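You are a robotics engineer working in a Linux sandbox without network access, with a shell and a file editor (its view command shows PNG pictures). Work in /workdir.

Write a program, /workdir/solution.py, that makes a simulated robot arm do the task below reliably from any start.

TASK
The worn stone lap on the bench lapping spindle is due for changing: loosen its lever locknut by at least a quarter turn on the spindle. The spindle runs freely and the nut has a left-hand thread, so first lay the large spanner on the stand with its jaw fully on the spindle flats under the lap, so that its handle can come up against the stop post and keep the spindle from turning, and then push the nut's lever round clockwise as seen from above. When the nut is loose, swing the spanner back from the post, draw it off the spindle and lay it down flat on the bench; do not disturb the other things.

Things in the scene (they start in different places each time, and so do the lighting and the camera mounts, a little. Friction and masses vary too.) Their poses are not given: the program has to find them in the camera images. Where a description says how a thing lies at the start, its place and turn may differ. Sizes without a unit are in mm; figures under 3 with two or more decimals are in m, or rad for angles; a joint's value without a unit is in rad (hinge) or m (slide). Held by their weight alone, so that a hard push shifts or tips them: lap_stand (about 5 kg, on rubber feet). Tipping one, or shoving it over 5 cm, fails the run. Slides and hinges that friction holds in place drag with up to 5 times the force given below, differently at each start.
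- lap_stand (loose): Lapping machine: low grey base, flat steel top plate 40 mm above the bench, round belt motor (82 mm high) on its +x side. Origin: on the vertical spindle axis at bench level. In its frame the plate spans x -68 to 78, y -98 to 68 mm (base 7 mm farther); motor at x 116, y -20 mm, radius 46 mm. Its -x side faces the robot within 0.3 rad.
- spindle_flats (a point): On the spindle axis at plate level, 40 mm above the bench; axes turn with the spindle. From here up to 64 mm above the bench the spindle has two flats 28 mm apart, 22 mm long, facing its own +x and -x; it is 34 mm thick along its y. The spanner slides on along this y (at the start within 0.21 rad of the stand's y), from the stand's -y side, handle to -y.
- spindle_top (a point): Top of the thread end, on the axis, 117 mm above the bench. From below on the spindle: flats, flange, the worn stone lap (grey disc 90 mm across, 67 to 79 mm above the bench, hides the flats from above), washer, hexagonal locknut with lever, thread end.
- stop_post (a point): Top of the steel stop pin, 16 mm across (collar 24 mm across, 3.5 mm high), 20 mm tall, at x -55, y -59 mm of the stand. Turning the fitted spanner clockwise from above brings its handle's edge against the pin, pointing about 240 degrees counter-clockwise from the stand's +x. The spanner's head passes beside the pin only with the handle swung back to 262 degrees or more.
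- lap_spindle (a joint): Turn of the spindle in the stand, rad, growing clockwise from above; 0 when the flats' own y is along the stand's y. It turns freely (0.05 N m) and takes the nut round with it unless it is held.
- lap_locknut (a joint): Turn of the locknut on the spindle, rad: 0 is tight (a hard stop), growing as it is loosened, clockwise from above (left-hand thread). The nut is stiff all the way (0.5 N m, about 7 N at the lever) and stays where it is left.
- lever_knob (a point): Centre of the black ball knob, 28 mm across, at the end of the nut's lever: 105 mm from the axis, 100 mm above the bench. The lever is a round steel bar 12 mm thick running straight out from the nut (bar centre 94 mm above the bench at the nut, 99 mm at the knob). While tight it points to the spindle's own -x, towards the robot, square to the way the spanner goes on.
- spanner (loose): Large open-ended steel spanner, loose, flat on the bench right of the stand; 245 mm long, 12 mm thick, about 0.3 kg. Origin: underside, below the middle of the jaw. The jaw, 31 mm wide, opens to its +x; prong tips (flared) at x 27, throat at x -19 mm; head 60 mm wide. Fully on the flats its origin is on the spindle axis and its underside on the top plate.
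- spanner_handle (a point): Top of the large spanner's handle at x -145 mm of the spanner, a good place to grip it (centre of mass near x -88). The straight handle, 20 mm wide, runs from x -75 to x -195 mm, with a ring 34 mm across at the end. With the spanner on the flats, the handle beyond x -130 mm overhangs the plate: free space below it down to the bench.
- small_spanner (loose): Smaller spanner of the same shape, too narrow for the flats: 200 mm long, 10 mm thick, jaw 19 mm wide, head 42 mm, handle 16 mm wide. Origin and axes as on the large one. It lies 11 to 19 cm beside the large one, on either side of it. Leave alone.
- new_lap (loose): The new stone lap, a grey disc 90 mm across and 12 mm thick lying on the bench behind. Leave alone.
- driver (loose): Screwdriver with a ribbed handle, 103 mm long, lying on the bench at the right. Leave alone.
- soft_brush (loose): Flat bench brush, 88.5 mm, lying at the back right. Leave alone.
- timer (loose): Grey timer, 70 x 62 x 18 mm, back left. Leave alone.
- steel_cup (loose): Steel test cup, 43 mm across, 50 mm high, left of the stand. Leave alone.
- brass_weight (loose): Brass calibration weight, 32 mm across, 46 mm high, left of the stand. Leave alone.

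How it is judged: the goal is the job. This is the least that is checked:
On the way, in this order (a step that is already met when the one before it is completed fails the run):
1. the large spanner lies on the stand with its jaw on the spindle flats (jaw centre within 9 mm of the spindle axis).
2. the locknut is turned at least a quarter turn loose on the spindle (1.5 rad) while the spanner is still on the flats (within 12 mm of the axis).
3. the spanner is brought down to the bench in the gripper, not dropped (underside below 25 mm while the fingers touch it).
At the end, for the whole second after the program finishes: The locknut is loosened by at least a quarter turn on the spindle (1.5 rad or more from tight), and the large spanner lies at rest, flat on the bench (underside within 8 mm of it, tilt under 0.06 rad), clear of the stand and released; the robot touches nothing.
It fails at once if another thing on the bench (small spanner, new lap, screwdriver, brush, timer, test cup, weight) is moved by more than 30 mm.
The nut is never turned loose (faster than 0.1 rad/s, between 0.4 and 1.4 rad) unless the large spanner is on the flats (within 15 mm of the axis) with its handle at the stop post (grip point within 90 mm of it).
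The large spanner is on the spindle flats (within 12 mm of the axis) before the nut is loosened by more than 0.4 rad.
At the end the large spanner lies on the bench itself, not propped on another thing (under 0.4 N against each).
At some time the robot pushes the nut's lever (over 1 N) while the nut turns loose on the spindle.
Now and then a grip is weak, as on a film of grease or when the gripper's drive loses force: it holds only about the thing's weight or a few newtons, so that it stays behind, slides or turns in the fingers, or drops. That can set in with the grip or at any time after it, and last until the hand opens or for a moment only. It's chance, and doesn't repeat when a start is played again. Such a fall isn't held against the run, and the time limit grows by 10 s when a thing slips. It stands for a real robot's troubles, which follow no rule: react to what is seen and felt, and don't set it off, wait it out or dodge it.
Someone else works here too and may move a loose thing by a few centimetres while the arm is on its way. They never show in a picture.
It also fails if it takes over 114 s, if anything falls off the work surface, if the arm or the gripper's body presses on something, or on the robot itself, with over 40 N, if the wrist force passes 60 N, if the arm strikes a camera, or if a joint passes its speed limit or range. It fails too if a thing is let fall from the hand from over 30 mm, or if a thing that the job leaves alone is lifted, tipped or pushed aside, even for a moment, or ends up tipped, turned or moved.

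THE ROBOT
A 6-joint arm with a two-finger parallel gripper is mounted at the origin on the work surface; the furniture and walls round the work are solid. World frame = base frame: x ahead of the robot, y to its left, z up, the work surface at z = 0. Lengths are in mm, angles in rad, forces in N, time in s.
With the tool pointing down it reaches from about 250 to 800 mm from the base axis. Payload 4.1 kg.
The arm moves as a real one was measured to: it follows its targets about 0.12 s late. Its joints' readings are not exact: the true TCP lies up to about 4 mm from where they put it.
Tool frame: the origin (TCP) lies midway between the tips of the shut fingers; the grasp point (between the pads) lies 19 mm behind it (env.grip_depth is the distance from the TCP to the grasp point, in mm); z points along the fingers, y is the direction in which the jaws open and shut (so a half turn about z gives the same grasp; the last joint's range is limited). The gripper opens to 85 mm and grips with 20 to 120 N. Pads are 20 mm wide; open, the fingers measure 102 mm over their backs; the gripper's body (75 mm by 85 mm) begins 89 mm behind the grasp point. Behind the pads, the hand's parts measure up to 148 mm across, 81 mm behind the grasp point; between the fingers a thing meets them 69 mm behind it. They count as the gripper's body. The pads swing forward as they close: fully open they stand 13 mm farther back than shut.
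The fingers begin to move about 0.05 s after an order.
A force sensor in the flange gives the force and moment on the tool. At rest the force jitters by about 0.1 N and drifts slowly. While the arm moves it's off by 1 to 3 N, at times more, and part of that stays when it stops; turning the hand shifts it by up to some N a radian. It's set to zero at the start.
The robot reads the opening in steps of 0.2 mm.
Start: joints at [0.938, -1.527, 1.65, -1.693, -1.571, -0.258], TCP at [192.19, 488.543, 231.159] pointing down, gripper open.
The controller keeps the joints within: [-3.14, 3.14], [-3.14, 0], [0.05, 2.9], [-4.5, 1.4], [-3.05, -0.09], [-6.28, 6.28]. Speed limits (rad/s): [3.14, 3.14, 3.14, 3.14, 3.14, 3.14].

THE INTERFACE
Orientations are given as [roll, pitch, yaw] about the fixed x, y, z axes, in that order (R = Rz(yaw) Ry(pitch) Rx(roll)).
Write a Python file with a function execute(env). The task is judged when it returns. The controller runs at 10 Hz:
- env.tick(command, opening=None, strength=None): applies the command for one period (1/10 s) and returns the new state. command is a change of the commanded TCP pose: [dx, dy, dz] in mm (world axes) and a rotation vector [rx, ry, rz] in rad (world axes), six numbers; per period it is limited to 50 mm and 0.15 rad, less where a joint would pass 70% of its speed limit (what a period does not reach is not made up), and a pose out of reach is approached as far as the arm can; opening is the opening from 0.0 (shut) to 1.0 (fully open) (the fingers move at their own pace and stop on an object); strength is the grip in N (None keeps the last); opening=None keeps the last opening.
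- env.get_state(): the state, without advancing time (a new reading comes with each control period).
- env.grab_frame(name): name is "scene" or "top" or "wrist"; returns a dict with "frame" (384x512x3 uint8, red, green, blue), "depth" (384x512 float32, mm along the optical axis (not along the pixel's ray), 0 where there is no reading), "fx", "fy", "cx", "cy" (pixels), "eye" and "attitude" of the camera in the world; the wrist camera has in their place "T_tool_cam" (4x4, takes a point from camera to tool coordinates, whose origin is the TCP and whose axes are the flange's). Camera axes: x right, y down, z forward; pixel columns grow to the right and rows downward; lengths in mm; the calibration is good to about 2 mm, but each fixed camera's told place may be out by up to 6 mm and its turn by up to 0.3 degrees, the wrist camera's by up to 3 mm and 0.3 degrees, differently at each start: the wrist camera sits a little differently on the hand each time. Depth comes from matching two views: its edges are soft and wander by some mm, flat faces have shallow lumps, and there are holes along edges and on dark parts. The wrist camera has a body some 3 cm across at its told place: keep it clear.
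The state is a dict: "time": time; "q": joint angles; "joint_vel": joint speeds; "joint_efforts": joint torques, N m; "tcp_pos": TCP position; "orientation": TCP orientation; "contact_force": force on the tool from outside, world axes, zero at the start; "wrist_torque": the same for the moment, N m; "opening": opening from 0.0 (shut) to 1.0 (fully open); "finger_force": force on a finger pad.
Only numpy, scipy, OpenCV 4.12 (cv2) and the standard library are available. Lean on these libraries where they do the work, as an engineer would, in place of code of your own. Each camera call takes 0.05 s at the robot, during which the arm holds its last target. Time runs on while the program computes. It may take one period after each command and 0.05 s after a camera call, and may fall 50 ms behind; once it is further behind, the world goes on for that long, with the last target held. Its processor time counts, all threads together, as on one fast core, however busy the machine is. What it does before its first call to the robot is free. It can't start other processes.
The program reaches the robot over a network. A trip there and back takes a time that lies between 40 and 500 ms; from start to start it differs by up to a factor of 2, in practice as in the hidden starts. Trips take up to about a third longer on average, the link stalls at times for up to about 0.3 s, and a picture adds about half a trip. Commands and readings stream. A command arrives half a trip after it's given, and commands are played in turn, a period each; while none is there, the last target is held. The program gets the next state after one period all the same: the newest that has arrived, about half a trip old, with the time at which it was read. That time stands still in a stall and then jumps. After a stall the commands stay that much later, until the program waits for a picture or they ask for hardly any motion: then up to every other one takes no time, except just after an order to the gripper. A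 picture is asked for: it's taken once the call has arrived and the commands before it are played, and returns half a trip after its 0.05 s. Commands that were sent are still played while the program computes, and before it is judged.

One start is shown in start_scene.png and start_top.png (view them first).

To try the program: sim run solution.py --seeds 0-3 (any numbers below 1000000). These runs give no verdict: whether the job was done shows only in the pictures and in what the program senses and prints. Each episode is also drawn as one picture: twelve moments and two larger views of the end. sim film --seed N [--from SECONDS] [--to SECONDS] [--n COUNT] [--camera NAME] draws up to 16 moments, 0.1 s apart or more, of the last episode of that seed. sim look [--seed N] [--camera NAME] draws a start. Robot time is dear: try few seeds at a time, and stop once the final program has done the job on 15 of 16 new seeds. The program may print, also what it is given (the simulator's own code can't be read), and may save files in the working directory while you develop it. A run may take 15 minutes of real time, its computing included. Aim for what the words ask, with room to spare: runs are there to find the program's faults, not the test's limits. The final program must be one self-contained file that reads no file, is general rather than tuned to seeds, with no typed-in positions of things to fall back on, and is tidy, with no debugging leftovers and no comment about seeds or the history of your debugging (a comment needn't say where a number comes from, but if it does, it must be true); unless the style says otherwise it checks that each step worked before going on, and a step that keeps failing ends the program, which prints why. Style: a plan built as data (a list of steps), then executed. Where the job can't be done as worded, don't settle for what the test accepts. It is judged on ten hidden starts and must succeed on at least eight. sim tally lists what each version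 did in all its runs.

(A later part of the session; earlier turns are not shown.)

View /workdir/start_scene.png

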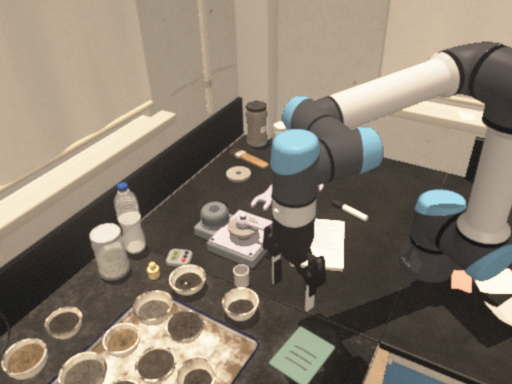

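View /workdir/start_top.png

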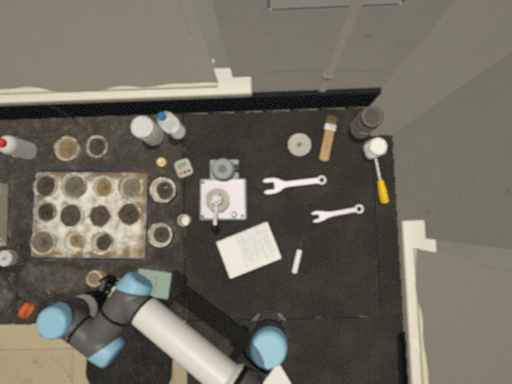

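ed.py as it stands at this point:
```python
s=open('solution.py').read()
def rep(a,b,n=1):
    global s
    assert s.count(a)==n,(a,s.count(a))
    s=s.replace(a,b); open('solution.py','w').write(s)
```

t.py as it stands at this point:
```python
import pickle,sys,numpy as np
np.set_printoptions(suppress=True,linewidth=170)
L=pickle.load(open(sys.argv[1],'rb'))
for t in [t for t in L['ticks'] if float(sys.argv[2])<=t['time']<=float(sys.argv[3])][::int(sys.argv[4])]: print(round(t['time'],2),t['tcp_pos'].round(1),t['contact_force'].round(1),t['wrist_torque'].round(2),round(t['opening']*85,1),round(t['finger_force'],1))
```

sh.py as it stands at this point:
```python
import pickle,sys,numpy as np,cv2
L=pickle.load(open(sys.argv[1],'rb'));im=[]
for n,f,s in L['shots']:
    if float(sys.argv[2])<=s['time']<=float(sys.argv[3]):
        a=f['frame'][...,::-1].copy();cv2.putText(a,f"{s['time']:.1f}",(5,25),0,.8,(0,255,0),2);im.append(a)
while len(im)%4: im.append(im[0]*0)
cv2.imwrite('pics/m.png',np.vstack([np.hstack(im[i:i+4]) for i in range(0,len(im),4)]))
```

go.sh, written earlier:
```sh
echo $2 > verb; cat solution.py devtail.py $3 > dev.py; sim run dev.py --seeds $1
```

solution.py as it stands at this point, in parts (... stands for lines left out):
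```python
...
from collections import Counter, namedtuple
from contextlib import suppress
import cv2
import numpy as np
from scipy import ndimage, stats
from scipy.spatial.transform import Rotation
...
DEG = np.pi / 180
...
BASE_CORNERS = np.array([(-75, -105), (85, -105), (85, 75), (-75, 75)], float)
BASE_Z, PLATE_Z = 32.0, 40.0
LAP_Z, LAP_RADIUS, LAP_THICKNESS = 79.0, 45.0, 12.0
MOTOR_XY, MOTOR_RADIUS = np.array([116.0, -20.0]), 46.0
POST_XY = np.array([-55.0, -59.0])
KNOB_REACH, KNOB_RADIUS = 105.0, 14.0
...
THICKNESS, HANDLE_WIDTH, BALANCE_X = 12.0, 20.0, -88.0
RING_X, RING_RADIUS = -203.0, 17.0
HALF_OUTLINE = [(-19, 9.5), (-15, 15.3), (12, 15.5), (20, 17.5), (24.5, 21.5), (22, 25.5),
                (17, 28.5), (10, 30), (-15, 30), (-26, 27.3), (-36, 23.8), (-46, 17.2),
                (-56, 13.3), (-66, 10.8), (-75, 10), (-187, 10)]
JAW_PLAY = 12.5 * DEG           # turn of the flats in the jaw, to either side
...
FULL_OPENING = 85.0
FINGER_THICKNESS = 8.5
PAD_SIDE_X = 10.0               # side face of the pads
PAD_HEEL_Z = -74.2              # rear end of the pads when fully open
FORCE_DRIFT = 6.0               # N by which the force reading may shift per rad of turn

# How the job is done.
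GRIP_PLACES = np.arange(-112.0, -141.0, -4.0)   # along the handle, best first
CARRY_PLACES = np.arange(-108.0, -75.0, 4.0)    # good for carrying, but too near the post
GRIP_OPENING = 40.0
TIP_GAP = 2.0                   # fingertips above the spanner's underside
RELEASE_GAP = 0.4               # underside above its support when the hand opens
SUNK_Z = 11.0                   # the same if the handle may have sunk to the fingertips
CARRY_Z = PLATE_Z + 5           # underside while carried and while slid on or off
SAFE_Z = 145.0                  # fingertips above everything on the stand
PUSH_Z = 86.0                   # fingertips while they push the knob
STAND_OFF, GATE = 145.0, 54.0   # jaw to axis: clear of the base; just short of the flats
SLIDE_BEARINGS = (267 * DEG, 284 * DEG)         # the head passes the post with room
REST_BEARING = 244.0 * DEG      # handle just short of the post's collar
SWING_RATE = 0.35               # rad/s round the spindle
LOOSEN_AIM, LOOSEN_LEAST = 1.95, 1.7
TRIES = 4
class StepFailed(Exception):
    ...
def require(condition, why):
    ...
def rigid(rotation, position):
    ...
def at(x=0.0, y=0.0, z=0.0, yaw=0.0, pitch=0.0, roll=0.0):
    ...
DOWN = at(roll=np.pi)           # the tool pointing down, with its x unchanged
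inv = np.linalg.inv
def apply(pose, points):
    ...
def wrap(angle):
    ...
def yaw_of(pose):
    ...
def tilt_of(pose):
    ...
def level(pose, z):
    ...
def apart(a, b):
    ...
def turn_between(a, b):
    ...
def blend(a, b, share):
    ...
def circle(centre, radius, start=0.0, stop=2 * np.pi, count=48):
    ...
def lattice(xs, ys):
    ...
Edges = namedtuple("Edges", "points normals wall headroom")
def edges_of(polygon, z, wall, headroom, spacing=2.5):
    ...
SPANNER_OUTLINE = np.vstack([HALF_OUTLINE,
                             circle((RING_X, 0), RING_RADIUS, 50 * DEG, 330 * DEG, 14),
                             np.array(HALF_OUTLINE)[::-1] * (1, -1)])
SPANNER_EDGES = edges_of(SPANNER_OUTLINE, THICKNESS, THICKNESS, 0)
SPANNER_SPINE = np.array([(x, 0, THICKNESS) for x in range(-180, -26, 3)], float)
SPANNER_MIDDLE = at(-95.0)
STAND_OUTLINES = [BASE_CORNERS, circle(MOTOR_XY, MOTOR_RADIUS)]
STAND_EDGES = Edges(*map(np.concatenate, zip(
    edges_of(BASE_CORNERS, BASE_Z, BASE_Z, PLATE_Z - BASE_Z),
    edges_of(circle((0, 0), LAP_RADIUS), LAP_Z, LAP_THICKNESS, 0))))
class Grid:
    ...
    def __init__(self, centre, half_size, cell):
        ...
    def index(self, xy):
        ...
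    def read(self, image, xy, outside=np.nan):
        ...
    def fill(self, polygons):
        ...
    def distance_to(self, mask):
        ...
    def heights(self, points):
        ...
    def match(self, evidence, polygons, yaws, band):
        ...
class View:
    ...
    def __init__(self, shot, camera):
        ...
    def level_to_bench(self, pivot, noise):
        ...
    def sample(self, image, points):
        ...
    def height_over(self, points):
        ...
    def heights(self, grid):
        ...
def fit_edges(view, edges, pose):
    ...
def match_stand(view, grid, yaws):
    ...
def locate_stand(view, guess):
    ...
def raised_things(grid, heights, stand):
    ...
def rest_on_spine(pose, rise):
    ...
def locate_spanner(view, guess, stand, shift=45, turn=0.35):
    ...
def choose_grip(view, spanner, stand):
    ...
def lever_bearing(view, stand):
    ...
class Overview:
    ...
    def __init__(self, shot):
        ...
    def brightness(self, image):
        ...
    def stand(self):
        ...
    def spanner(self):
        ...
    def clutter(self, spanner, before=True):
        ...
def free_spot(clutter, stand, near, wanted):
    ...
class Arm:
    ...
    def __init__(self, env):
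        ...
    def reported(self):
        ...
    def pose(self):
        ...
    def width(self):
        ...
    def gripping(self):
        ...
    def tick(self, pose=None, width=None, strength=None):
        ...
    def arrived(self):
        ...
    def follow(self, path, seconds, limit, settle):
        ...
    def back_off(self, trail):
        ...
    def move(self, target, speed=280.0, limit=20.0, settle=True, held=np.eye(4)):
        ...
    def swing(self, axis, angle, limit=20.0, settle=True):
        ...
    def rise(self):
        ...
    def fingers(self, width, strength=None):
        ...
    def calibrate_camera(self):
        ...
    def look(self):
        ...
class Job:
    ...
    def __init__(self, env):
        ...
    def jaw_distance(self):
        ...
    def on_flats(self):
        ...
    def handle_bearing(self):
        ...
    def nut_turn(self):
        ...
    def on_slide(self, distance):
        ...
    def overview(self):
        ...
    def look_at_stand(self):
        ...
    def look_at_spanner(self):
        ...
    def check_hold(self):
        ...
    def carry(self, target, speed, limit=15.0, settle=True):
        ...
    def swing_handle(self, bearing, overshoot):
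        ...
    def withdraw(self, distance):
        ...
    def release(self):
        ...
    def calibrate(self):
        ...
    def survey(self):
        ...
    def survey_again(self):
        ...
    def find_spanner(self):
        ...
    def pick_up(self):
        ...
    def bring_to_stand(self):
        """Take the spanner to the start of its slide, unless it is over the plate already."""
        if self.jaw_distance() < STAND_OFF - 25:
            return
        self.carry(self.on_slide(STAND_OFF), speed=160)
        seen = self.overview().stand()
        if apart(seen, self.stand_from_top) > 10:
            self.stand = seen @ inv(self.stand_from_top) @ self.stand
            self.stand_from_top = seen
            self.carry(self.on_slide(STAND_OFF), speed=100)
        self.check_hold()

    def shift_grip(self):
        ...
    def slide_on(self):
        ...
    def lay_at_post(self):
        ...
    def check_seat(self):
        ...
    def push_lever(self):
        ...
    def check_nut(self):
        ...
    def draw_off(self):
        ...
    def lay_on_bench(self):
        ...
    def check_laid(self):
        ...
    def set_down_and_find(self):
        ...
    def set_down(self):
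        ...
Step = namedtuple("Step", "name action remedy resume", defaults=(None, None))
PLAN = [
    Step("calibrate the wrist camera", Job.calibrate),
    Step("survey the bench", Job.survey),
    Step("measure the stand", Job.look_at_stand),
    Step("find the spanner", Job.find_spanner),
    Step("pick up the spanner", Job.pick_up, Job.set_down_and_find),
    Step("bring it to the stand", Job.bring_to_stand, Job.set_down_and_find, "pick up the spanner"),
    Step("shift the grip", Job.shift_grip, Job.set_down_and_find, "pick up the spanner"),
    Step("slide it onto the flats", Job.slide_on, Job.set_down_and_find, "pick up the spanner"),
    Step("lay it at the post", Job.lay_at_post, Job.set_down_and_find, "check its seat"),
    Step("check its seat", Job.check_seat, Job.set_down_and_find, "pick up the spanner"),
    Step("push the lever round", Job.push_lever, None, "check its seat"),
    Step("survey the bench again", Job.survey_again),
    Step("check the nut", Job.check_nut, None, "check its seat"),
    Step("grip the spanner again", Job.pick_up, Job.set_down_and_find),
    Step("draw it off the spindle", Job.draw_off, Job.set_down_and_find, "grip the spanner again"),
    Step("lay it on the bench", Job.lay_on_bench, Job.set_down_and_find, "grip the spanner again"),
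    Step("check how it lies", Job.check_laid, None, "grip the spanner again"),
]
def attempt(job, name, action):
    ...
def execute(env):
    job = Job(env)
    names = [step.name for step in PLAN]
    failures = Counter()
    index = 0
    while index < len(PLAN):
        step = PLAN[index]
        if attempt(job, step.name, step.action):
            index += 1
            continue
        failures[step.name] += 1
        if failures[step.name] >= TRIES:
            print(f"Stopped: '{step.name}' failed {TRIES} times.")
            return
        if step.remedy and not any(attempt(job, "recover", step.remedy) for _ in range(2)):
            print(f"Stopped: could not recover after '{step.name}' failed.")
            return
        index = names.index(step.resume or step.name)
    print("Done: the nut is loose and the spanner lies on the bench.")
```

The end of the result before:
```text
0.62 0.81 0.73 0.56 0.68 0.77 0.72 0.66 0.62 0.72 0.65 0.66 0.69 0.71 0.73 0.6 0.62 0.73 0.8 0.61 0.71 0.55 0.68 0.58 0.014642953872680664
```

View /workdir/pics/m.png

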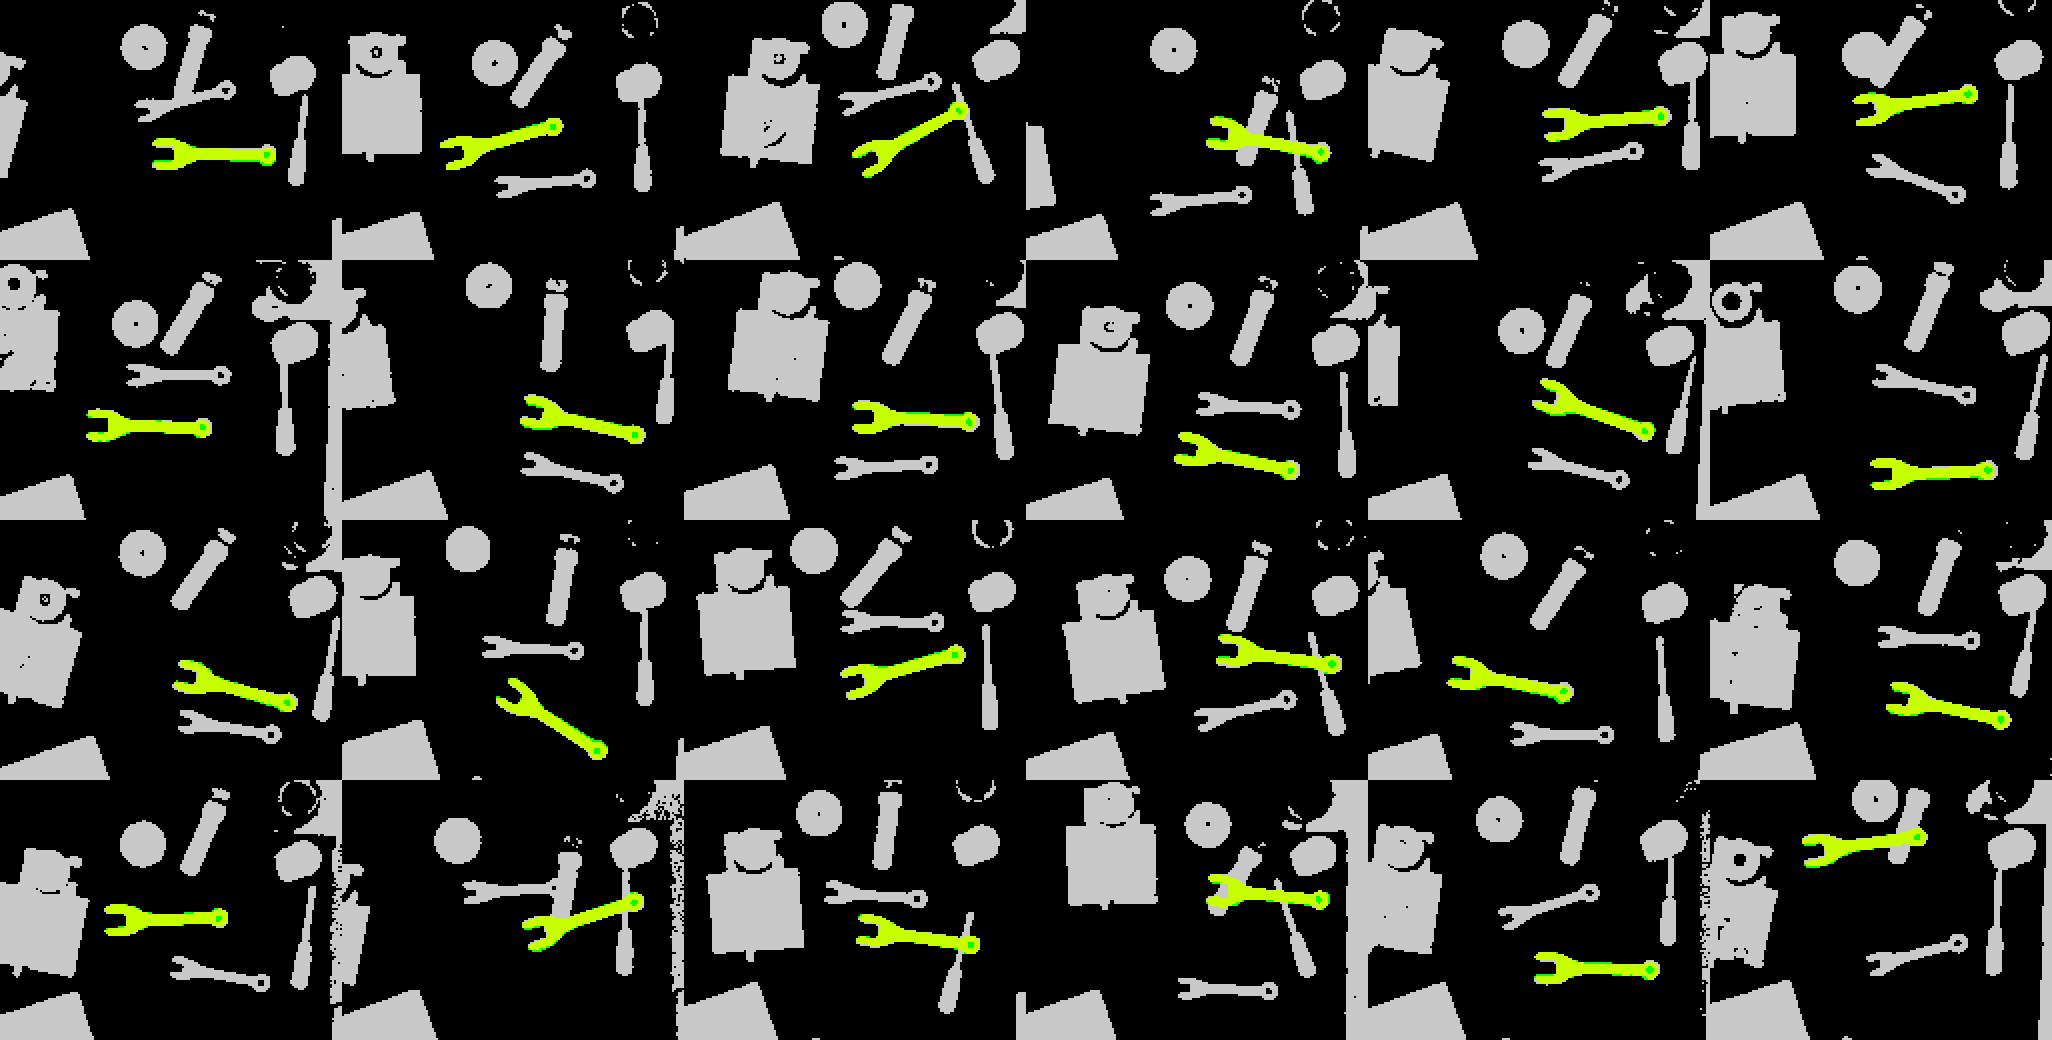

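```bash
cd /workdir; python3 - <<'E'
from ed import rep
rep('''        self.carry(self.on_slide(STAND_OFF), speed=160)
''','''        local = inv(self.stand) @ level(self.spanner, CARRY_Z)
        if local[1, 3] > 5 - STAND_OFF:     # alongside the stand: draw back first
            local[1, 3] = -STAND_OFF
            self.carry(self.stand @ local, speed=100, settle=False)
        self.carry(self.on_slide(STAND_OFF), speed=160)
''')
E
sh go.sh 121 1; sh go.sh 119 0; sh go.sh 123 0
```

```text
seed 121: ran (85.88 s, 2.73 s of it while the program computed)
  peaks (forces smoothed over 0.04 s; joint_speed as a share of its limit): {'wrist_N': 10.21, 'joint_speed': 0.49}; upsets: ['spanner was moved 15 mm at 6.1 s']
  printed:
      0.0 calibrate the wr ok F0 stNone spNone 
      0.0 survey the bench ok F0 st(648.0,-12.0,0.0 y1.1 p0.0) sp(604.8,-245.4,0.0 y84.7 p0.0) 
      5.0 measure the stan ok F3 st(650.8,-13.9,0.0 y2.5 p0.0) sp(604.8,-245.4,0.0 y84.7 p0.0) jaw 236.1 hb 262.2 lev 178.2 nut -0.32 gNone bz 1.9
      7.8 find the spanner ok F2 st(650.8,-13.9,0.0 y2.5 p0.0) sp(623.2,-235.7,-0.2 y84.8 p-0.0) jaw 223.6 hb 262.3 lev 178.2 nut -0.32 g-88.0 bz 2.3
     14.7 pick up the span ok F4 st(650.8,-13.9,0.0 y2.5 p0.0) sp(623.4,-235.2,44.1 y84.8 p-0.1) jaw 223.0 hb 262.3 lev 178.2 nut -0.32 g-88.0 bz 2.5
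     17.0 bring it to the  ok F9 st(650.8,-13.9,0.0 y2.5 p0.0) sp(652.5,-158.9,44.9 y90.7 p-0.1) jaw 145.1 hb 268.2 lev 178.2 nut -0.22 g-88.0 bz 2.5
     31.4 shift the grip   ok F8 st(650.8,-13.9,0.0 y2.5 p0.0) sp(652.4,-158.9,44.7 y90.6 p0.1) jaw 145.0 hb 268.2 lev 178.2 nut -0.22 g-112.0 bz 2.5
     38.2 slide it onto th ok F2 st(651.2,-13.2,0.0 y2.5 p0.0) sp(651.5,-13.3,44.3 y90.3 p-0.3) jaw 0.3 hb 267.9 lev 178.2 nut -0.22 g-112.0 bz 2.3
     42.4 lay it at the po ok F3 st(651.2,-13.2,0.0 y2.5 p0.0) sp(651.4,-13.4,40.4 y66.5 p0.0) jaw 0.3 hb 244.0 lev 178.2 nut -0.64 g-112.0 bz 2.3
     45.7 check its seat   ok F2 st(650.8,-13.9,0.0 y2.5 p0.0) sp(650.3,-14.6,40.8 y67.2 p0.3) jaw 0.9 hb 244.7 lev 165.3 nut -0.40 g-112.0 bz 2.0
     57.4 push the lever r ok F10 st(650.8,-13.9,0.0 y2.5 p0.0) sp(650.3,-14.6,40.8 y67.2 p0.3) jaw 0.9 hb 244.7 lev 165.3 nut -0.40 g-112.0 bz 2.0
     57.4 survey the bench ok F0 st(650.8,-13.9,0.0 y2.5 p0.0) sp(650.3,-14.6,40.8 y67.2 p0.3) jaw 0.9 hb 244.7 lev 165.3 nut -0.40 g-112.0 bz 2.0
     61.4 check the nut    ok F4 st(650.8,-13.9,0.0 y2.4 p0.0) sp(650.4,-14.4,40.3 y65.1 p-0.0) jaw 0.6 hb 242.7 lev 30.5 nut 1.91 g-112.0 bz 2.0
     68.3 grip the spanner ok F5 st(651.4,-13.0,0.0 y2.5 p0.0) sp(651.2,-13.3,40.4 y65.2 p0.1) jaw 0.4 hb 242.6 lev 30.5 nut 1.91 g-112.0 bz 2.2
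     76.0 draw it off the  ok F5 st(651.4,-13.0,0.0 y2.5 p0.0) sp(657.5,-158.4,43.7 y92.5 p-0.3) jaw 145.5 hb 270.0 lev 30.5 nut 2.39 g-112.0 bz 2.6
     81.4 lay it on the be ok F4 st(651.4,-13.0,0.0 y2.5 p0.0) sp(497.4,-186.4,0.4 y73.1 p0.0) jaw 231.9 hb 250.5 lev 30.5 nut 2.05 g-112.0 bz 1.9
     84.0 check how it lie ok F2 st(651.4,-13.0,0.0 y2.5 p0.0) sp(497.0,-186.3,0.1 y73.0 p0.1) jaw 232.2 hb 250.5 lev 30.5 nut 2.05 g-112.0 bz 1.8
    Done: the nut is loose and the spanner lies on the bench.
    data/r405220.pkl minfit stand [74, np.float64(0.81)] span [55, np.float64(0.8)]
seed 121 drawn, picture: /workdir/pics/film_10_121.png
1 run
seed 119: ran (75.08 s, 2.16 s of it while the program computed)
  peaks (forces smoothed over 0.04 s; joint_speed as a share of its limit): {'wrist_N': 13.41, 'joint_speed': 0.59}; upsets: ['spanner was moved 27 mm at 6.0 s']
  printed:
     34.1 check its seat   ok F5 st(508.5,203.0,0.0 y-11.9 p0.0) sp(508.2,203.1,41.3 y52.7 p0.6) jaw 0.4 hb 244.6 lev 165.4 nut -0.41 g-112.0 bz 3.1
     46.0 push the lever r ok F17 st(508.5,203.0,0.0 y-11.9 p0.0) sp(508.2,203.1,41.3 y52.7 p0.6) jaw 0.4 hb 244.6 lev 165.4 nut -0.41 g-112.0 bz 3.1
     50.1 check the nut    ok F7 st(508.5,203.0,0.0 y-11.9 p0.0) sp(508.3,203.1,40.5 y50.6 p0.1) jaw 0.2 hb 242.5 lev 31.4 nut 1.89 g-112.0 bz 3.1
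     73.1 check how it lie ok F1 st(510.1,203.4,0.0 y-11.8 p0.0) sp(479.7,5.1,0.0 y77.9 p0.0) jaw 200.6 hb 269.7 lev 31.4 nut 2.37 g-112.0 bz 3.1
    Done: the nut is loose and the spanner lies on the bench.
    data/r419522.pkl minfit stand [65, np.float64(0.72)] span [53, np.float64(0.91)]
seed 119 drawn, picture: /workdir/pics/film_11_119.png
1 run
seed 123: ran (99.42 s, 3.11 s of it while the program computed)
  peaks (forces smoothed over 0.04 s; joint_speed as a share of its limit): {'wrist_N': 10.18, 'joint_speed': 0.48}; upsets: ['spanner was moved 18 mm at 5.1 s']
  printed:
    31.4 s, shift the grip: the spanner has slipped in the fingers
     31.4 shift the grip   FAIL F8 st(519.9,136.4,0.0 y-10.5 p0.0) sp(537.8,-56.6,-0.2 y87.7 p-0.1) jaw 193.9 hb 278.2 lev 188.2 nut -0.22 g-112.0 bz 1.8
     58.4 check its seat   ok F3 st(519.9,136.6,0.0 y-10.5 p0.0) sp(519.5,135.7,41.2 y54.1 p0.5) jaw 1.0 hb 244.6 lev 166.0 nut -0.42 g-112.0 bz 1.4
     70.3 push the lever r ok F11 st(519.9,136.6,0.0 y-10.5 p0.0) sp(519.5,135.7,41.2 y54.1 p0.5) jaw 1.0 hb 244.6 lev 166.0 nut -0.42 g-112.0 bz 1.4
     74.5 check the nut    ok F4 st(519.8,136.4,0.0 y-10.3 p0.0) sp(519.8,136.0,40.3 y52.2 p-0.0) jaw 0.4 hb 242.5 lev 30.4 nut 1.91 g-112.0 bz 1.4
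     97.4 check how it lie ok F2 st(520.6,136.8,0.0 y-10.2 p0.0) sp(566.1,-54.8,0.1 y79.9 p0.0) jaw 196.9 hb 270.1 lev 30.4 nut 2.39 g-112.0 bz 1.7
    Done: the nut is loose and the spanner lies on the bench.
    data/r421198.pkl minfit stand [70, np.float64(0.77)] span [54, np.float64(0.84)]
seed 123 drawn, picture: /workdir/pics/film_12_123.png
1 run
```

```bash
cd /workdir; python3 t.py data/r421198.pkl 27 31.5 2; python3 sh.py data/r421198.pkl 6 36; sim tally
cat > dist.py <<'E'
import pickle,sys,numpy as np,cv2
out=[]
for n in sys.argv[1:]:
    L=pickle.load(open(n,'rb'));T=[(f['frame'],s['time']) for k,f,s in L['shots'] if k=='top']
    c=[cv2.resize(T[i][0][95:280,160:410,::-1],None,fx=1.35,fy=1.35) for i in(0,-2,-1)]
    d=cv2.GaussianBlur(cv2.absdiff(c[0],c[1]),(3,3),0).max(-1)>35;o=c[0].copy();o[d]=o[d]//2+np.array([0,0,120],'u1')
    out.append(np.hstack([o,c[2]]))
while len(out)%3: out.append(out[0]*0)
cv2.imwrite('pics/m2.png',np.vstack([np.hstack(out[i:i+3]) for i in range(0,len(out),3)]))
E
python3 dist.py data/r{405220,419522,421198,425848,416185,439576}.pkl
```

View /workdir/pics/m.png

View /workdir/pics/m2.png

```text
27.03 [ 533.5 -168.6    4.1] [-0.7 -0.9  4.8] [ 0.22  0.19 -0.04] 16.3 47.5
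27.24 [ 533.5 -168.6    4.1] [-0.5 -0.9  4.4] [ 0.19  0.14 -0.04] 16.3 47.5
27.46 [ 533.5 -168.6    4.1] [-0.9 -0.7  4.5] [ 0.19  0.13 -0.05] 16.3 47.5
27.66 [ 533.1 -168.4    5.7] [-0.2 -1.1 -3.6] [-0.04  0.   -0.02] 16.3 46.6
27.87 [ 533.1 -168.4   13.6] [-1.  -1.2 -3.5] [-0.02 -0.   -0.02] 16.3 45.7
28.06 [ 533.1 -168.4   24.2] [-0.5 -1.6 -4.5] [-0.02  0.03 -0.03] 16.1 45.0
28.25 [ 533.1 -168.4   35. ] [-1.  -0.7 -4.2] [-0.11  0.03 -0.01] 16.1 45.0
28.47 [ 533.1 -168.5   44.8] [-0.1 -1.4 -4. ] [-0.08  0.03 -0.02] 16.1 45.0
28.66 [ 533.2 -168.5   48.3] [-0.  -1.1 -3.7] [-0.1   0.03 -0.02] 16.1 45.0
29.38 [ 533.1 -168.5   48.5] [ 0.  -0.7 -3.6] [-0.09  0.02 -0.02] 16.1 45.0
29.55 [ 533.1 -168.5   48.5] [ 0.  -0.8 -3.6] [-0.1   0.03 -0.02] 16.1 45.0
29.77 [ 533.1 -168.5   46.2] [ 0.2 -0.8 -3.1] [-0.09  0.01 -0.02] 16.1 45.0
29.94 [ 533.1 -168.4   41.2] [-0.1 -0.6 -3. ] [-0.11  0.01 -0.  ] 16.1 45.0
30.17 [ 533.1 -168.5   34.7] [ 0.2 -0.3 -3.2] [-0.1   0.02 -0.02] 16.1 45.0
30.38 [ 533.1 -168.5   26.8] [-0.7 -0.9 -1.9] [-0.03  0.02 -0.  ] 16.1 45.1
30.58 [ 533.3 -168.6   19.9] [ 0.3 -1.7  2.6] [ 0.18  0.04 -0.01] 16.1 45.3
30.78 [ 533.3 -168.6   15.7] [-0.8 -2.4  1.7] [ 0.21  0.03 -0.  ] 16.1 45.3
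30.98 [ 533.3 -168.6   14.9] [-0.6 -2.   1.3] [0.18 0.06 0.  ] 16.1 45.3
31.18 [ 533.3 -168.6   14.9] [-0.4 -2.4  1.6] [0.2  0.08 0.  ] 16.1 45.3
31.38 [ 533.3 -168.5   14.8] [-0.4 -1.3 -0.3] [-0.01  0.02 -0.03] 39.7 0.0
version 1, explore.py: 2 runs, on seeds 1,5; peak wrist force 2 N, highest fall 0 mm, largest shift of a thing to be left alone 0 mm
version 2, explore2.py: 1 runs, on seeds 3; peak wrist force 44 N, highest fall 0 mm, largest shift of a thing to be left alone 0 mm
version 3, dev.py: 1 runs, on seeds 0; peak wrist force 6 N, highest fall 2 mm, largest shift of a thing to be left alone 0 mm
version 4, dev.py: 1 runs, on seeds 0; peak wrist force 6 N, highest fall 0 mm, largest shift of a thing to be left alone 0 mm
version 5, dev.py: 1 runs, on seeds 3; peak wrist force 1 N, highest fall 0 mm, largest shift of a thing to be left alone 0 mm
version 6, dev.py: 1 runs, on seeds 1; peak wrist force 12 N, highest fall 0 mm, largest shift of a thing to be left alone 0 mm
version 7, dev.py: 1 runs, on seeds 5; peak wrist force 19 N, highest fall 1 mm, largest shift of a thing to be left alone 0 mm
version 8, dev.py: 1 runs, on seeds 2; peak wrist force 13 N, highest fall 0 mm, largest shift of a thing to be left alone 0 mm
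version 9, dev.py: 3 runs, on seeds 119,121,123; peak wrist force 13 N, highest fall 0 mm, largest shift of a thing to be left alone 0 mm
The program as it stands hasn't run.
```

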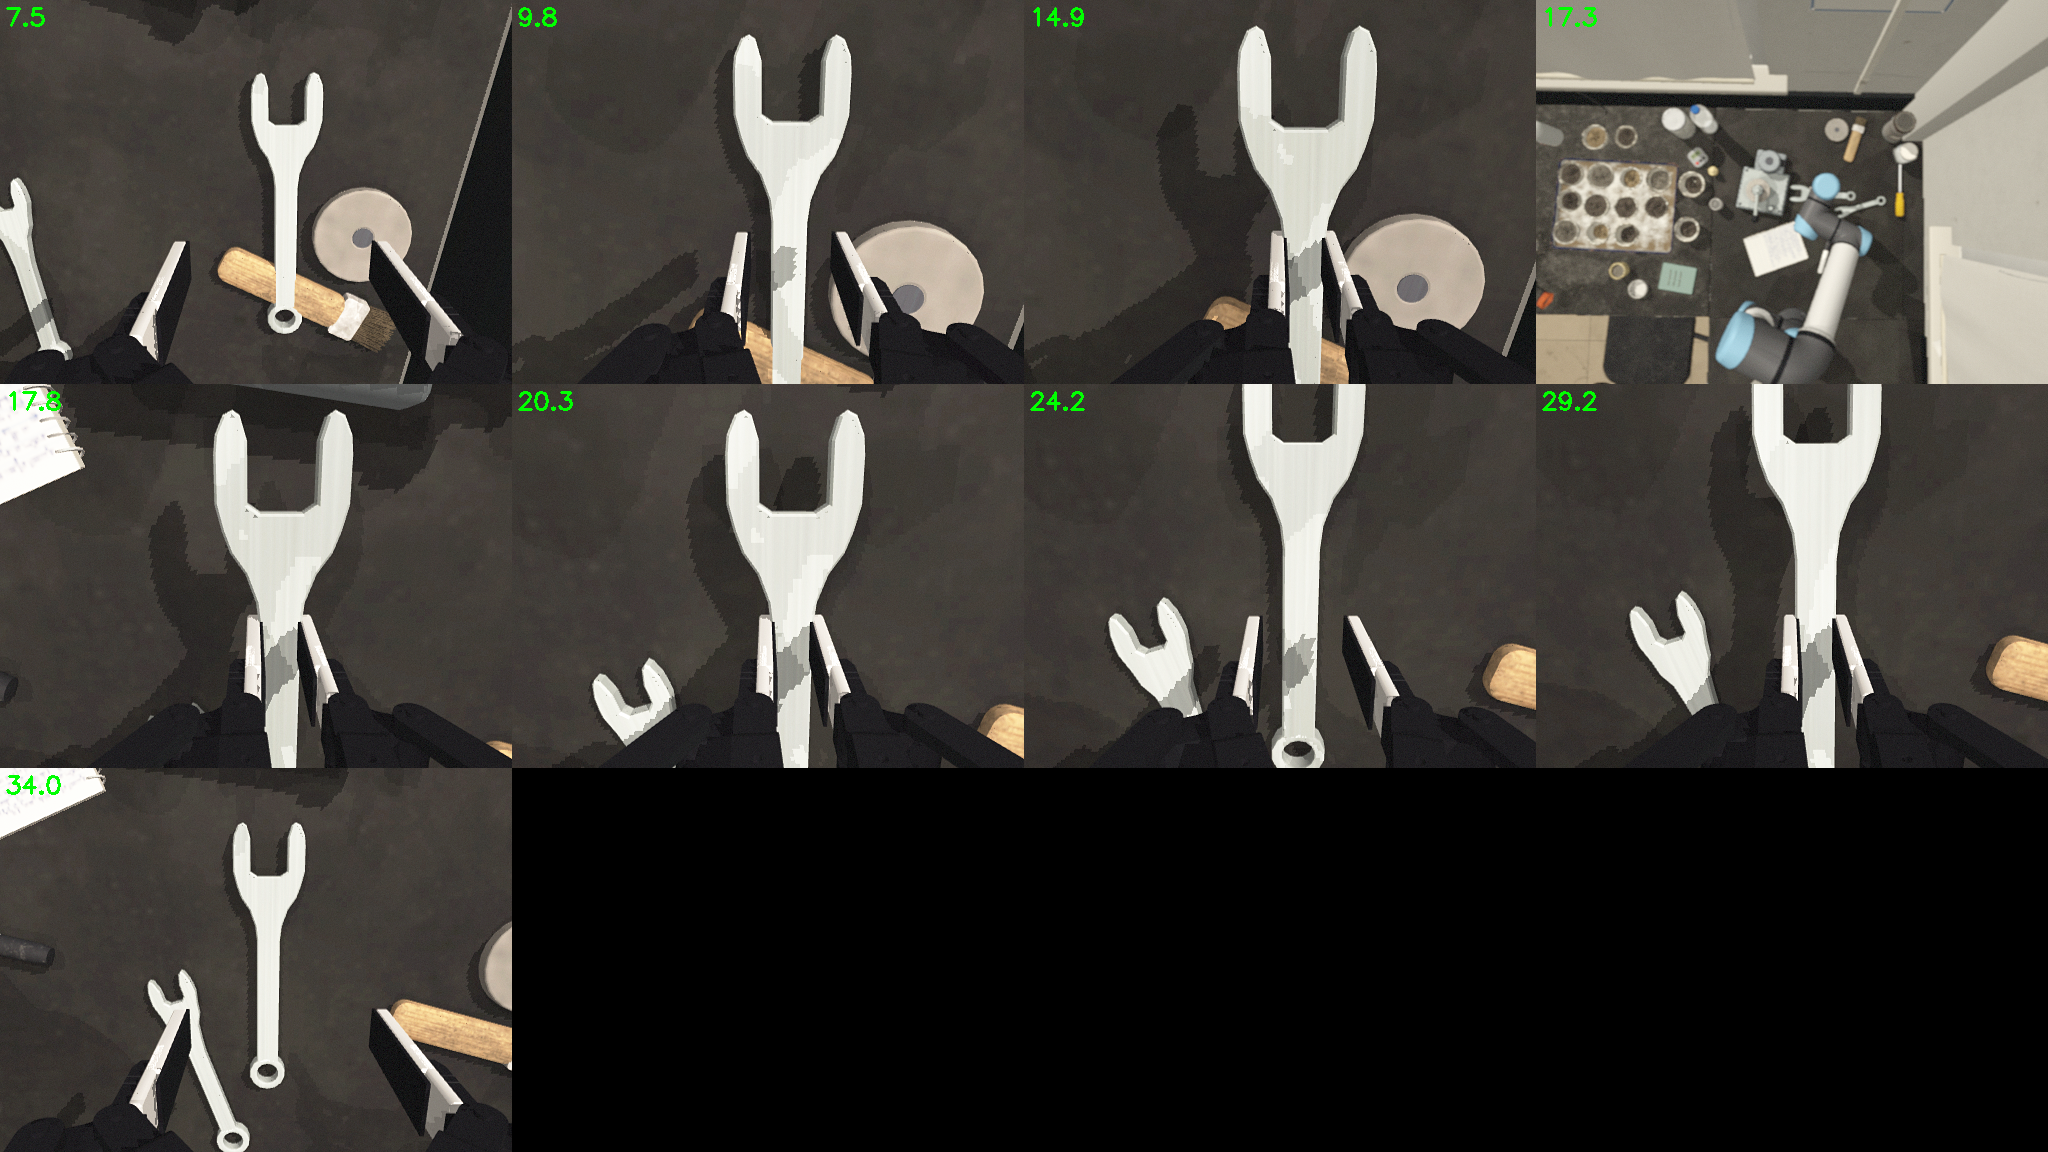

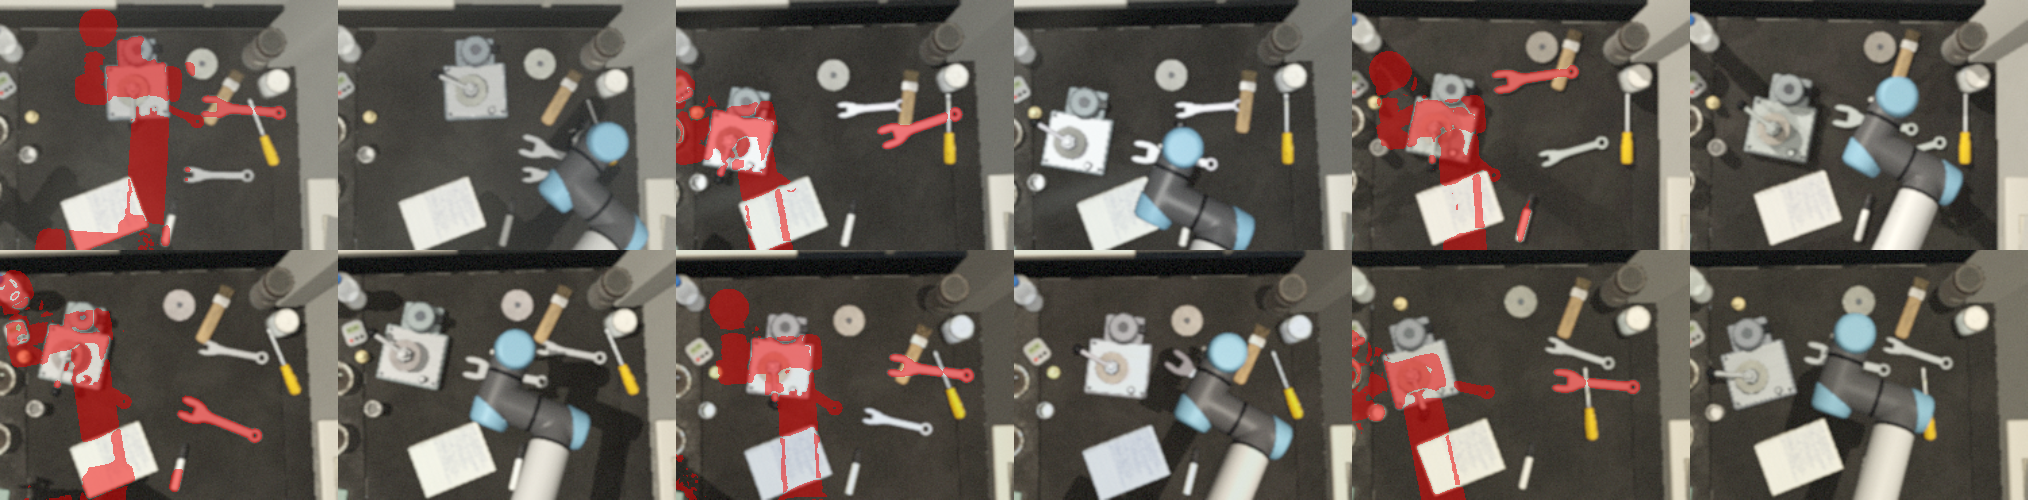

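```bash
cd /workdir; python3 - <<'E'
from ed import rep
rep('''GRIP_PLACES = np.arange(-112.0, -141.0, -4.0)   # along the handle, best first
CARRY_PLACES = np.arange(-108.0, -75.0, 4.0)    #''','''GRIP_PLACES = np.r_[-112.0, -108, -116:-141:-4]  # along the handle, best first
CARRY_PLACES = np.arange(-104.0, -75.0, 4.0)     #''')
rep('if apart(seen, self.stand_from_top) > 10:','if 10 < apart(seen, self.stand_from_top) < 100:     # someone has moved the stand')
rep('''        if failures[step.name] >= TRIES:
            print(f"Stopped: '{step.name}' failed {TRIES} times.")
            return
''','')
rep('''        index = names.index(''','''        if failures[step.name] >= TRIES:
            print(f"Stopped: '{step.name}' failed {TRIES} times.")
            return
        index = names.index(''')
E
cat > inj2.py <<'E'
WEAK=eval(open('weak.txt').read()); _w=dict(on=False); _tick=Env.tick
def tick(s,c,o=None,st=None):
    r=dict(_tick(s,c,o,st)); job=LOG['job']
    if o: _w['on']=False
    if WEAK and job.held is not None and LOG['step'].startswith(WEAK[0][0]):
        P=job.arm.pose@job.held; d=apart(P,job.stand); b=180+(yaw_of(P)-yaw_of(job.stand))/DEG
        if eval(WEAK[0][1]): print('   INJECT weak',r['time'],d,b); WEAK.pop(0); _w['on']=True
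    if _w['on']: r['finger_force']*=.3
    return r
Env.tick=tick
E
echo '[("slide","d<20"),("lay it at","b<258")]' > weak.txt; sh go.sh 106 1 inj2.py | cut -c1-170; echo '[("draw","b>255"),("draw","d>30")]' > weak.txt; sh go.sh 113 1 inj2.py | cut -c1-170
```

```text
seed 106: ran (110.22 s, 3.62 s of it while the program computed)
  peaks (forces smoothed over 0.04 s; joint_speed as a share of its limit): {'wrist_N': 12.96, 'joint_speed': 0.49}
  printed:
      0.0 calibrate the wr ok F0 stNone spNone 
      0.0 survey the bench ok F0 st(640.0,128.0,0.0 y3.4 p0.0) sp(501.4,-65.0,0.0 y91.6 p0.0) 
      4.4 measure the stan ok F5 st(645.3,135.0,0.0 y-1.6 p0.0) sp(501.4,-65.0,0.0 y91.6 p0.0) jaw 246.4 hb 273.2 lev 170.0 nut 0.01 gNone bz 1.4
      7.3 find the spanner ok F5 st(645.3,135.0,0.0 y-1.6 p0.0) sp(508.3,-57.6,0.1 y90.4 p0.0) jaw 236.3 hb 272.0 lev 170.0 nut -0.01 g-112.0 bz 1.2
     14.1 pick up the span ok F5 st(645.3,135.0,0.0 y-1.6 p0.0) sp(508.5,-57.4,43.7 y90.5 p-0.5) jaw 236.1 hb 272.1 lev 170.0 nut -0.01 g-112.0 bz 1.7
     16.7 bring it to the  ok F2 st(645.3,135.0,0.0 y-1.6 p0.0) sp(633.6,-9.5,44.3 y85.3 p-0.1) jaw 145.0 hb 267.0 lev 170.0 nut -0.10 g-112.0 bz 2.0
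     16.7 shift the grip   ok F0 st(645.3,135.0,0.0 y-1.6 p0.0) sp(633.6,-9.5,44.3 y85.3 p-0.1) jaw 145.0 hb 267.0 lev 170.0 nut -0.10 g-112.0 bz 2.0
       INJECT weak 21.5833 18.576923076923094 267.0
    21.6 s, slide it onto the flats: the grip has gone weak
     21.6 slide it onto th FAIL F2 st(646.1,135.0,-0.0 y-1.6 p0.0) sp(642.4,89.1,45.0 y85.4 p0.0) jaw 46.0 hb 267.0 lev 170.0 nut -0.10 g-112.0 bz 2.0
     30.6 recover          ok F5 st(646.1,135.0,-0.0 y-1.6 p0.0) sp(561.6,-40.9,0.4 y84.9 p0.2) jaw 195.2 hb 266.5 lev 170.0 nut -0.10 g-112.0 bz 1.4
     37.5 pick up the span ok F5 st(646.1,135.0,-0.0 y-1.6 p0.0) sp(561.7,-40.8,43.5 y85.0 p-0.4) jaw 195.0 hb 266.6 lev 170.0 nut -0.10 g-112.0 bz 1.8
     39.6 bring it to the  ok F2 st(646.1,135.0,-0.0 y-1.6 p0.0) sp(634.5,-9.6,44.6 y85.3 p-0.0) jaw 145.1 hb 266.9 lev 170.0 nut -0.10 g-112.0 bz 2.0
     39.6 shift the grip   ok F0 st(646.1,135.0,-0.0 y-1.6 p0.0) sp(634.5,-9.6,44.6 y85.3 p-0.0) jaw 145.1 hb 266.9 lev 170.0 nut -0.10 g-112.0 bz 2.0
     46.7 slide it onto th ok F2 st(645.8,135.8,0.0 y-1.7 p0.0) sp(645.8,136.6,44.9 y85.5 p0.0) jaw 0.8 hb 267.2 lev 170.0 nut -0.09 g-112.0 bz 2.0
       INJECT weak 48.6667 0.814109754658311 256.9708890288046
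    48.7 s, lay it at the post: the grip has gone weak
     48.7 lay it at the po FAIL F2 st(645.8,135.8,0.0 y-1.7 p0.0) sp(645.8,136.6,40.4 y85.5 p0.0) jaw 0.8 hb 267.2 lev 170.0 nut -0.09 g-112.0 bz 2.0
     51.5 recover          ok F4 st(645.8,135.8,0.0 y-1.7 p0.0) sp(645.3,134.0,40.3 y73.6 p-0.1) jaw 1.8 hb 255.2 lev 170.0 nut -0.30 g-112.0 bz 1.6
    54.2 s, check its seat: the spanner's handle is not at the post
     54.2 check its seat   FAIL F5 st(645.2,135.2,0.0 y-1.7 p0.0) sp(645.2,133.5,40.5 y73.6 p0.0) jaw 1.7 hb 255.3 lev 170.2 nut -0.30 g-112.0 bz 1.4
     56.9 recover          ok F5 st(645.2,135.2,0.0 y-1.7 p0.0) sp(644.9,134.5,40.3 y73.8 p-0.0) jaw 0.7 hb 255.5 lev 170.2 nut -0.30 g-112.0 bz 1.6
     62.4 pick up the span ok F7 st(645.7,135.6,0.0 y-1.6 p0.0) sp(646.3,136.7,40.7 y73.8 p0.2) jaw 1.2 hb 255.4 lev 170.2 nut -0.30 g-112.0 bz 2.0
     62.4 bring it to the  ok F0 st(645.7,135.6,0.0 y-1.6 p0.0) sp(646.3,136.7,40.7 y73.8 p0.2) jaw 1.2 hb 255.4 lev 170.2 nut -0.30 g-112.0 bz 2.0
     62.4 shift the grip   ok F0 st(645.7,135.6,0.0 y-1.6 p0.0) sp(646.3,136.7,40.7 y73.8 p0.2) jaw 1.2 hb 255.4 lev 170.2 nut -0.30 g-112.0 bz 2.0
     63.9 slide it onto th ok F4 st(645.6,135.5,0.0 y-1.6 p0.0) sp(645.4,135.0,43.9 y73.7 p-0.5) jaw 0.5 hb 255.3 lev 170.2 nut -0.30 g-112.0 bz 2.0
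     67.4 lay it at the po ok F3 st(645.6,135.5,0.0 y-1.6 p0.0) sp(645.3,135.1,40.4 y62.4 p0.0) jaw 0.5 hb 244.0 lev 170.2 nut -0.50 g-112.0 bz 2.0
     70.7 check its seat   ok F5 st(645.2,135.1,0.0 y-1.6 p0.0) sp(643.8,132.5,40.9 y62.3 p0.2) jaw 2.9 hb 243.9 lev 164.5 nut -0.40 g-112.0 bz 1.4
     82.3 push the lever r ok F17 st(645.2,135.1,0.0 y-1.6 p0.0) sp(643.8,132.5,40.9 y62.3 p0.2) jaw 2.9 hb 243.9 lev 164.5 nut -0.40 g-112.0 bz 1.4
     82.3 survey the bench ok F0 st(645.2,135.1,0.0 y-1.6 p0.0) sp(643.8,132.5,40.9 y62.3 p0.2) jaw 2.9 hb 243.9 lev 164.5 nut -0.40 g-112.0 bz 1.4
     86.2 check the nut    ok F5 st(645.3,135.1,0.0 y-1.5 p0.0) sp(643.9,132.4,40.2 y61.2 p-0.1) jaw 3.0 hb 242.6 lev 37.4 nut 1.79 g-112.0 bz 1.4
     93.1 grip the spanner ok F10 st(645.9,135.8,-0.0 y-1.3 p0.0) sp(645.2,134.3,40.2 y61.3 p-0.1) jaw 1.6 hb 242.6 lev 37.4 nut 1.79 g-112.0 bz 1.9
    100.7 draw it off the  ok F5 st(645.9,135.8,-0.0 y-1.3 p0.0) sp(642.5,-9.7,45.3 y88.7 p0.3) jaw 145.5 hb 269.9 lev 37.4 nut 2.27 g-112.0 bz 2.1
    105.8 lay it on the be ok F4 st(645.9,135.8,-0.0 y-1.3 p0.0) sp(522.5,-105.7,0.4 y88.7 p0.0) jaw 271.2 hb 269.9 lev 37.4 nut 2.27 g-112.0 bz 1.9
    108.3 check how it lie ok F2 st(645.9,135.8,-0.0 y-1.3 p0.0) sp(521.8,-105.5,0.0 y88.6 p-0.1) jaw 271.3 hb 269.9 lev 37.4 nut 2.27 g-112.0 bz 1.3
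    Done: the nut is loose and the spanner lies on the bench.
    data/r406223.pkl minfit stand [77, np.float64(0.84)] span [54, np.float64(0.87)]
seed 106 drawn, picture: /workdir/pics/film_13_106.png
1 run
seed 113: ran (99.27 s, 3.27 s of it while the program computed)
  peaks (forces smoothed over 0.04 s; joint_speed as a share of its limit): {'wrist_N': 13.84, 'joint_speed': 0.53}
  printed:
      0.0 calibrate the wr ok F0 stNone spNone 
      0.0 survey the bench ok F0 st(564.0,120.0,0.0 y5.7 p0.0) sp(462.6,-185.2,0.0 y60.6 p0.0) 
      4.2 measure the stan ok F5 st(561.5,117.6,0.0 y3.1 p0.0) sp(462.6,-185.2,0.0 y60.6 p0.0) jaw 318.5 hb 237.5 lev 181.5 nut -0.81 gNone bz 1.3
      6.6 find the spanner ok F4 st(561.5,117.6,0.0 y3.1 p0.0) sp(463.3,-188.9,-0.1 y59.2 p-0.1) jaw 321.8 hb 236.1 lev 181.5 nut -0.84 g-112.0 bz 1.3
     13.3 pick up the span ok F7 st(561.5,117.6,0.0 y3.1 p0.0) sp(463.9,-189.0,43.9 y59.2 p-0.3) jaw 321.8 hb 236.0 lev 181.5 nut -0.84 g-112.0 bz 1.5
     16.2 bring it to the  ok F3 st(561.5,117.6,0.0 y3.1 p0.0) sp(573.2,-26.9,45.0 y94.7 p0.2) jaw 144.9 hb 271.6 lev 181.5 nut -0.22 g-112.0 bz 1.8
     16.2 shift the grip   ok F0 st(561.5,117.6,0.0 y3.1 p0.0) sp(573.2,-26.9,45.0 y94.7 p0.2) jaw 144.9 hb 271.6 lev 181.5 nut -0.22 g-112.0 bz 1.8
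     22.7 slide it onto th ok F2 st(562.5,118.8,0.0 y3.1 p0.0) sp(562.7,118.7,44.6 y94.7 p-0.2) jaw 0.3 hb 271.5 lev 181.5 nut -0.22 g-112.0 bz 1.7
     27.0 lay it at the po ok F3 st(562.5,118.8,0.0 y3.1 p0.0) sp(562.7,118.5,40.4 y67.1 p0.0) jaw 0.3 hb 244.0 lev 181.5 nut -0.70 g-112.0 bz 1.7
     30.2 check its seat   ok F4 st(561.4,117.5,0.0 y3.2 p0.0) sp(561.0,116.4,41.0 y67.0 p0.3) jaw 1.2 hb 243.8 lev 163.9 nut -0.39 g-112.0 bz 1.3
     41.9 push the lever r ok F17 st(561.4,117.5,0.0 y3.2 p0.0) sp(561.0,116.4,41.0 y67.0 p0.3) jaw 1.2 hb 243.8 lev 163.9 nut -0.39 g-112.0 bz 1.3
     41.9 survey the bench ok F0 st(561.4,117.5,0.0 y3.2 p0.0) sp(561.0,116.4,41.0 y67.0 p0.3) jaw 1.2 hb 243.8 lev 163.9 nut -0.39 g-112.0 bz 1.3
     45.6 check the nut    ok F5 st(561.4,117.4,0.0 y3.1 p0.0) sp(560.9,115.6,40.8 y65.8 p0.3) jaw 1.8 hb 242.7 lev 40.0 nut 1.75 g-112.0 bz 1.3
     52.4 grip the spanner ok F9 st(562.6,118.3,0.0 y3.5 p0.0) sp(562.7,118.1,40.7 y66.0 p0.1) jaw 0.2 hb 242.6 lev 40.0 nut 1.75 g-112.0 bz 1.6
       INJECT weak 53.3417 0.20387707783755984 255.44549439998661
    53.3 s, draw it off the spindle: the grip has gone weak
     53.3 draw it off the  FAIL F3 st(562.6,118.3,0.0 y3.5 p0.0) sp(562.7,118.1,40.7 y66.0 p0.1) jaw 0.2 hb 242.6 lev 40.0 nut 1.75 g-112.0 bz 1.6
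     56.3 recover          ok F2 st(562.6,118.3,0.0 y3.5 p0.0) sp(562.0,117.0,40.9 y80.2 p0.3) jaw 1.5 hb 256.7 lev 40.0 nut 1.99 g-112.0 bz 1.5
     62.0 grip the spanner ok F6 st(562.4,118.2,0.0 y3.2 p0.0) sp(562.5,118.6,40.7 y80.4 p0.2) jaw 0.5 hb 257.2 lev 40.0 nut 2.00 g-112.0 bz 1.7
    62.5 s, draw it off the spindle: the grip has gone weak
     62.5 draw it off the  FAIL F3 st(562.4,118.2,0.0 y3.2 p0.0) sp(562.5,118.6,40.7 y80.4 p0.2) jaw 0.5 hb 257.2 lev 40.0 nut 2.00 g-112.0 bz 1.7
     65.3 recover          ok F3 st(562.4,118.2,0.0 y3.2 p0.0) sp(562.0,116.9,40.8 y86.2 p0.2) jaw 1.3 hb 263.0 lev 40.0 nut 2.10 g-112.0 bz 1.5
     70.6 grip the spanner ok F6 st(562.4,118.3,0.0 y3.2 p0.0) sp(562.4,118.6,40.8 y86.3 p0.3) jaw 0.3 hb 263.1 lev 40.0 nut 2.11 g-112.0 bz 1.7
       INJECT weak 74.3833 32.682520010459804 270.0
    74.4 s, draw it off the spindle: the grip has gone weak
     74.4 draw it off the  FAIL F4 st(562.4,118.3,0.0 y3.2 p0.0) sp(562.4,118.6,45.0 y93.2 p0.0) jaw 0.3 hb 270.0 lev 40.0 nut 2.23 g-112.0 bz 1.7
     82.9 recover          ok F5 st(562.4,118.3,0.0 y3.2 p0.0) sp(497.8,-35.2,0.1 y93.3 p0.0) jaw 166.6 hb 270.1 lev 40.0 nut 2.23 g-136.0 bz 1.4
     90.2 grip the spanner ok F17 st(562.4,118.3,0.0 y3.2 p0.0) sp(498.4,-35.5,43.3 y93.3 p-0.4) jaw 166.7 hb 270.2 lev 40.0 nut 2.23 g-136.0 bz 1.6
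     90.5 draw it off the  ok F0 st(562.4,118.3,0.0 y3.2 p0.0) sp(498.4,-35.6,43.1 y93.3 p-0.5) jaw 166.8 hb 270.1 lev 40.0 nut 2.23 g-136.0 bz 1.6
     94.9 lay it on the be ok F3 st(562.4,118.3,0.0 y3.2 p0.0) sp(482.4,-67.6,0.4 y93.3 p0.0) jaw 202.5 hb 270.1 lev 40.0 nut 2.23 g-136.0 bz 1.6
     97.4 check how it lie ok F2 st(562.4,118.3,0.0 y3.2 p0.0) sp(481.9,-67.4,-0.2 y93.3 p-0.1) jaw 202.4 hb 270.1 lev 40.0 nut 2.23 g-88.0 bz 1.4
    Done: the nut is loose and the spanner lies on the bench.
    data/r450179.pkl minfit stand [74, np.float64(0.8)] span [56, np.float64(0.92)]
seed 113 drawn, picture: /workdir/pics/film_14_113.png
1 run
```

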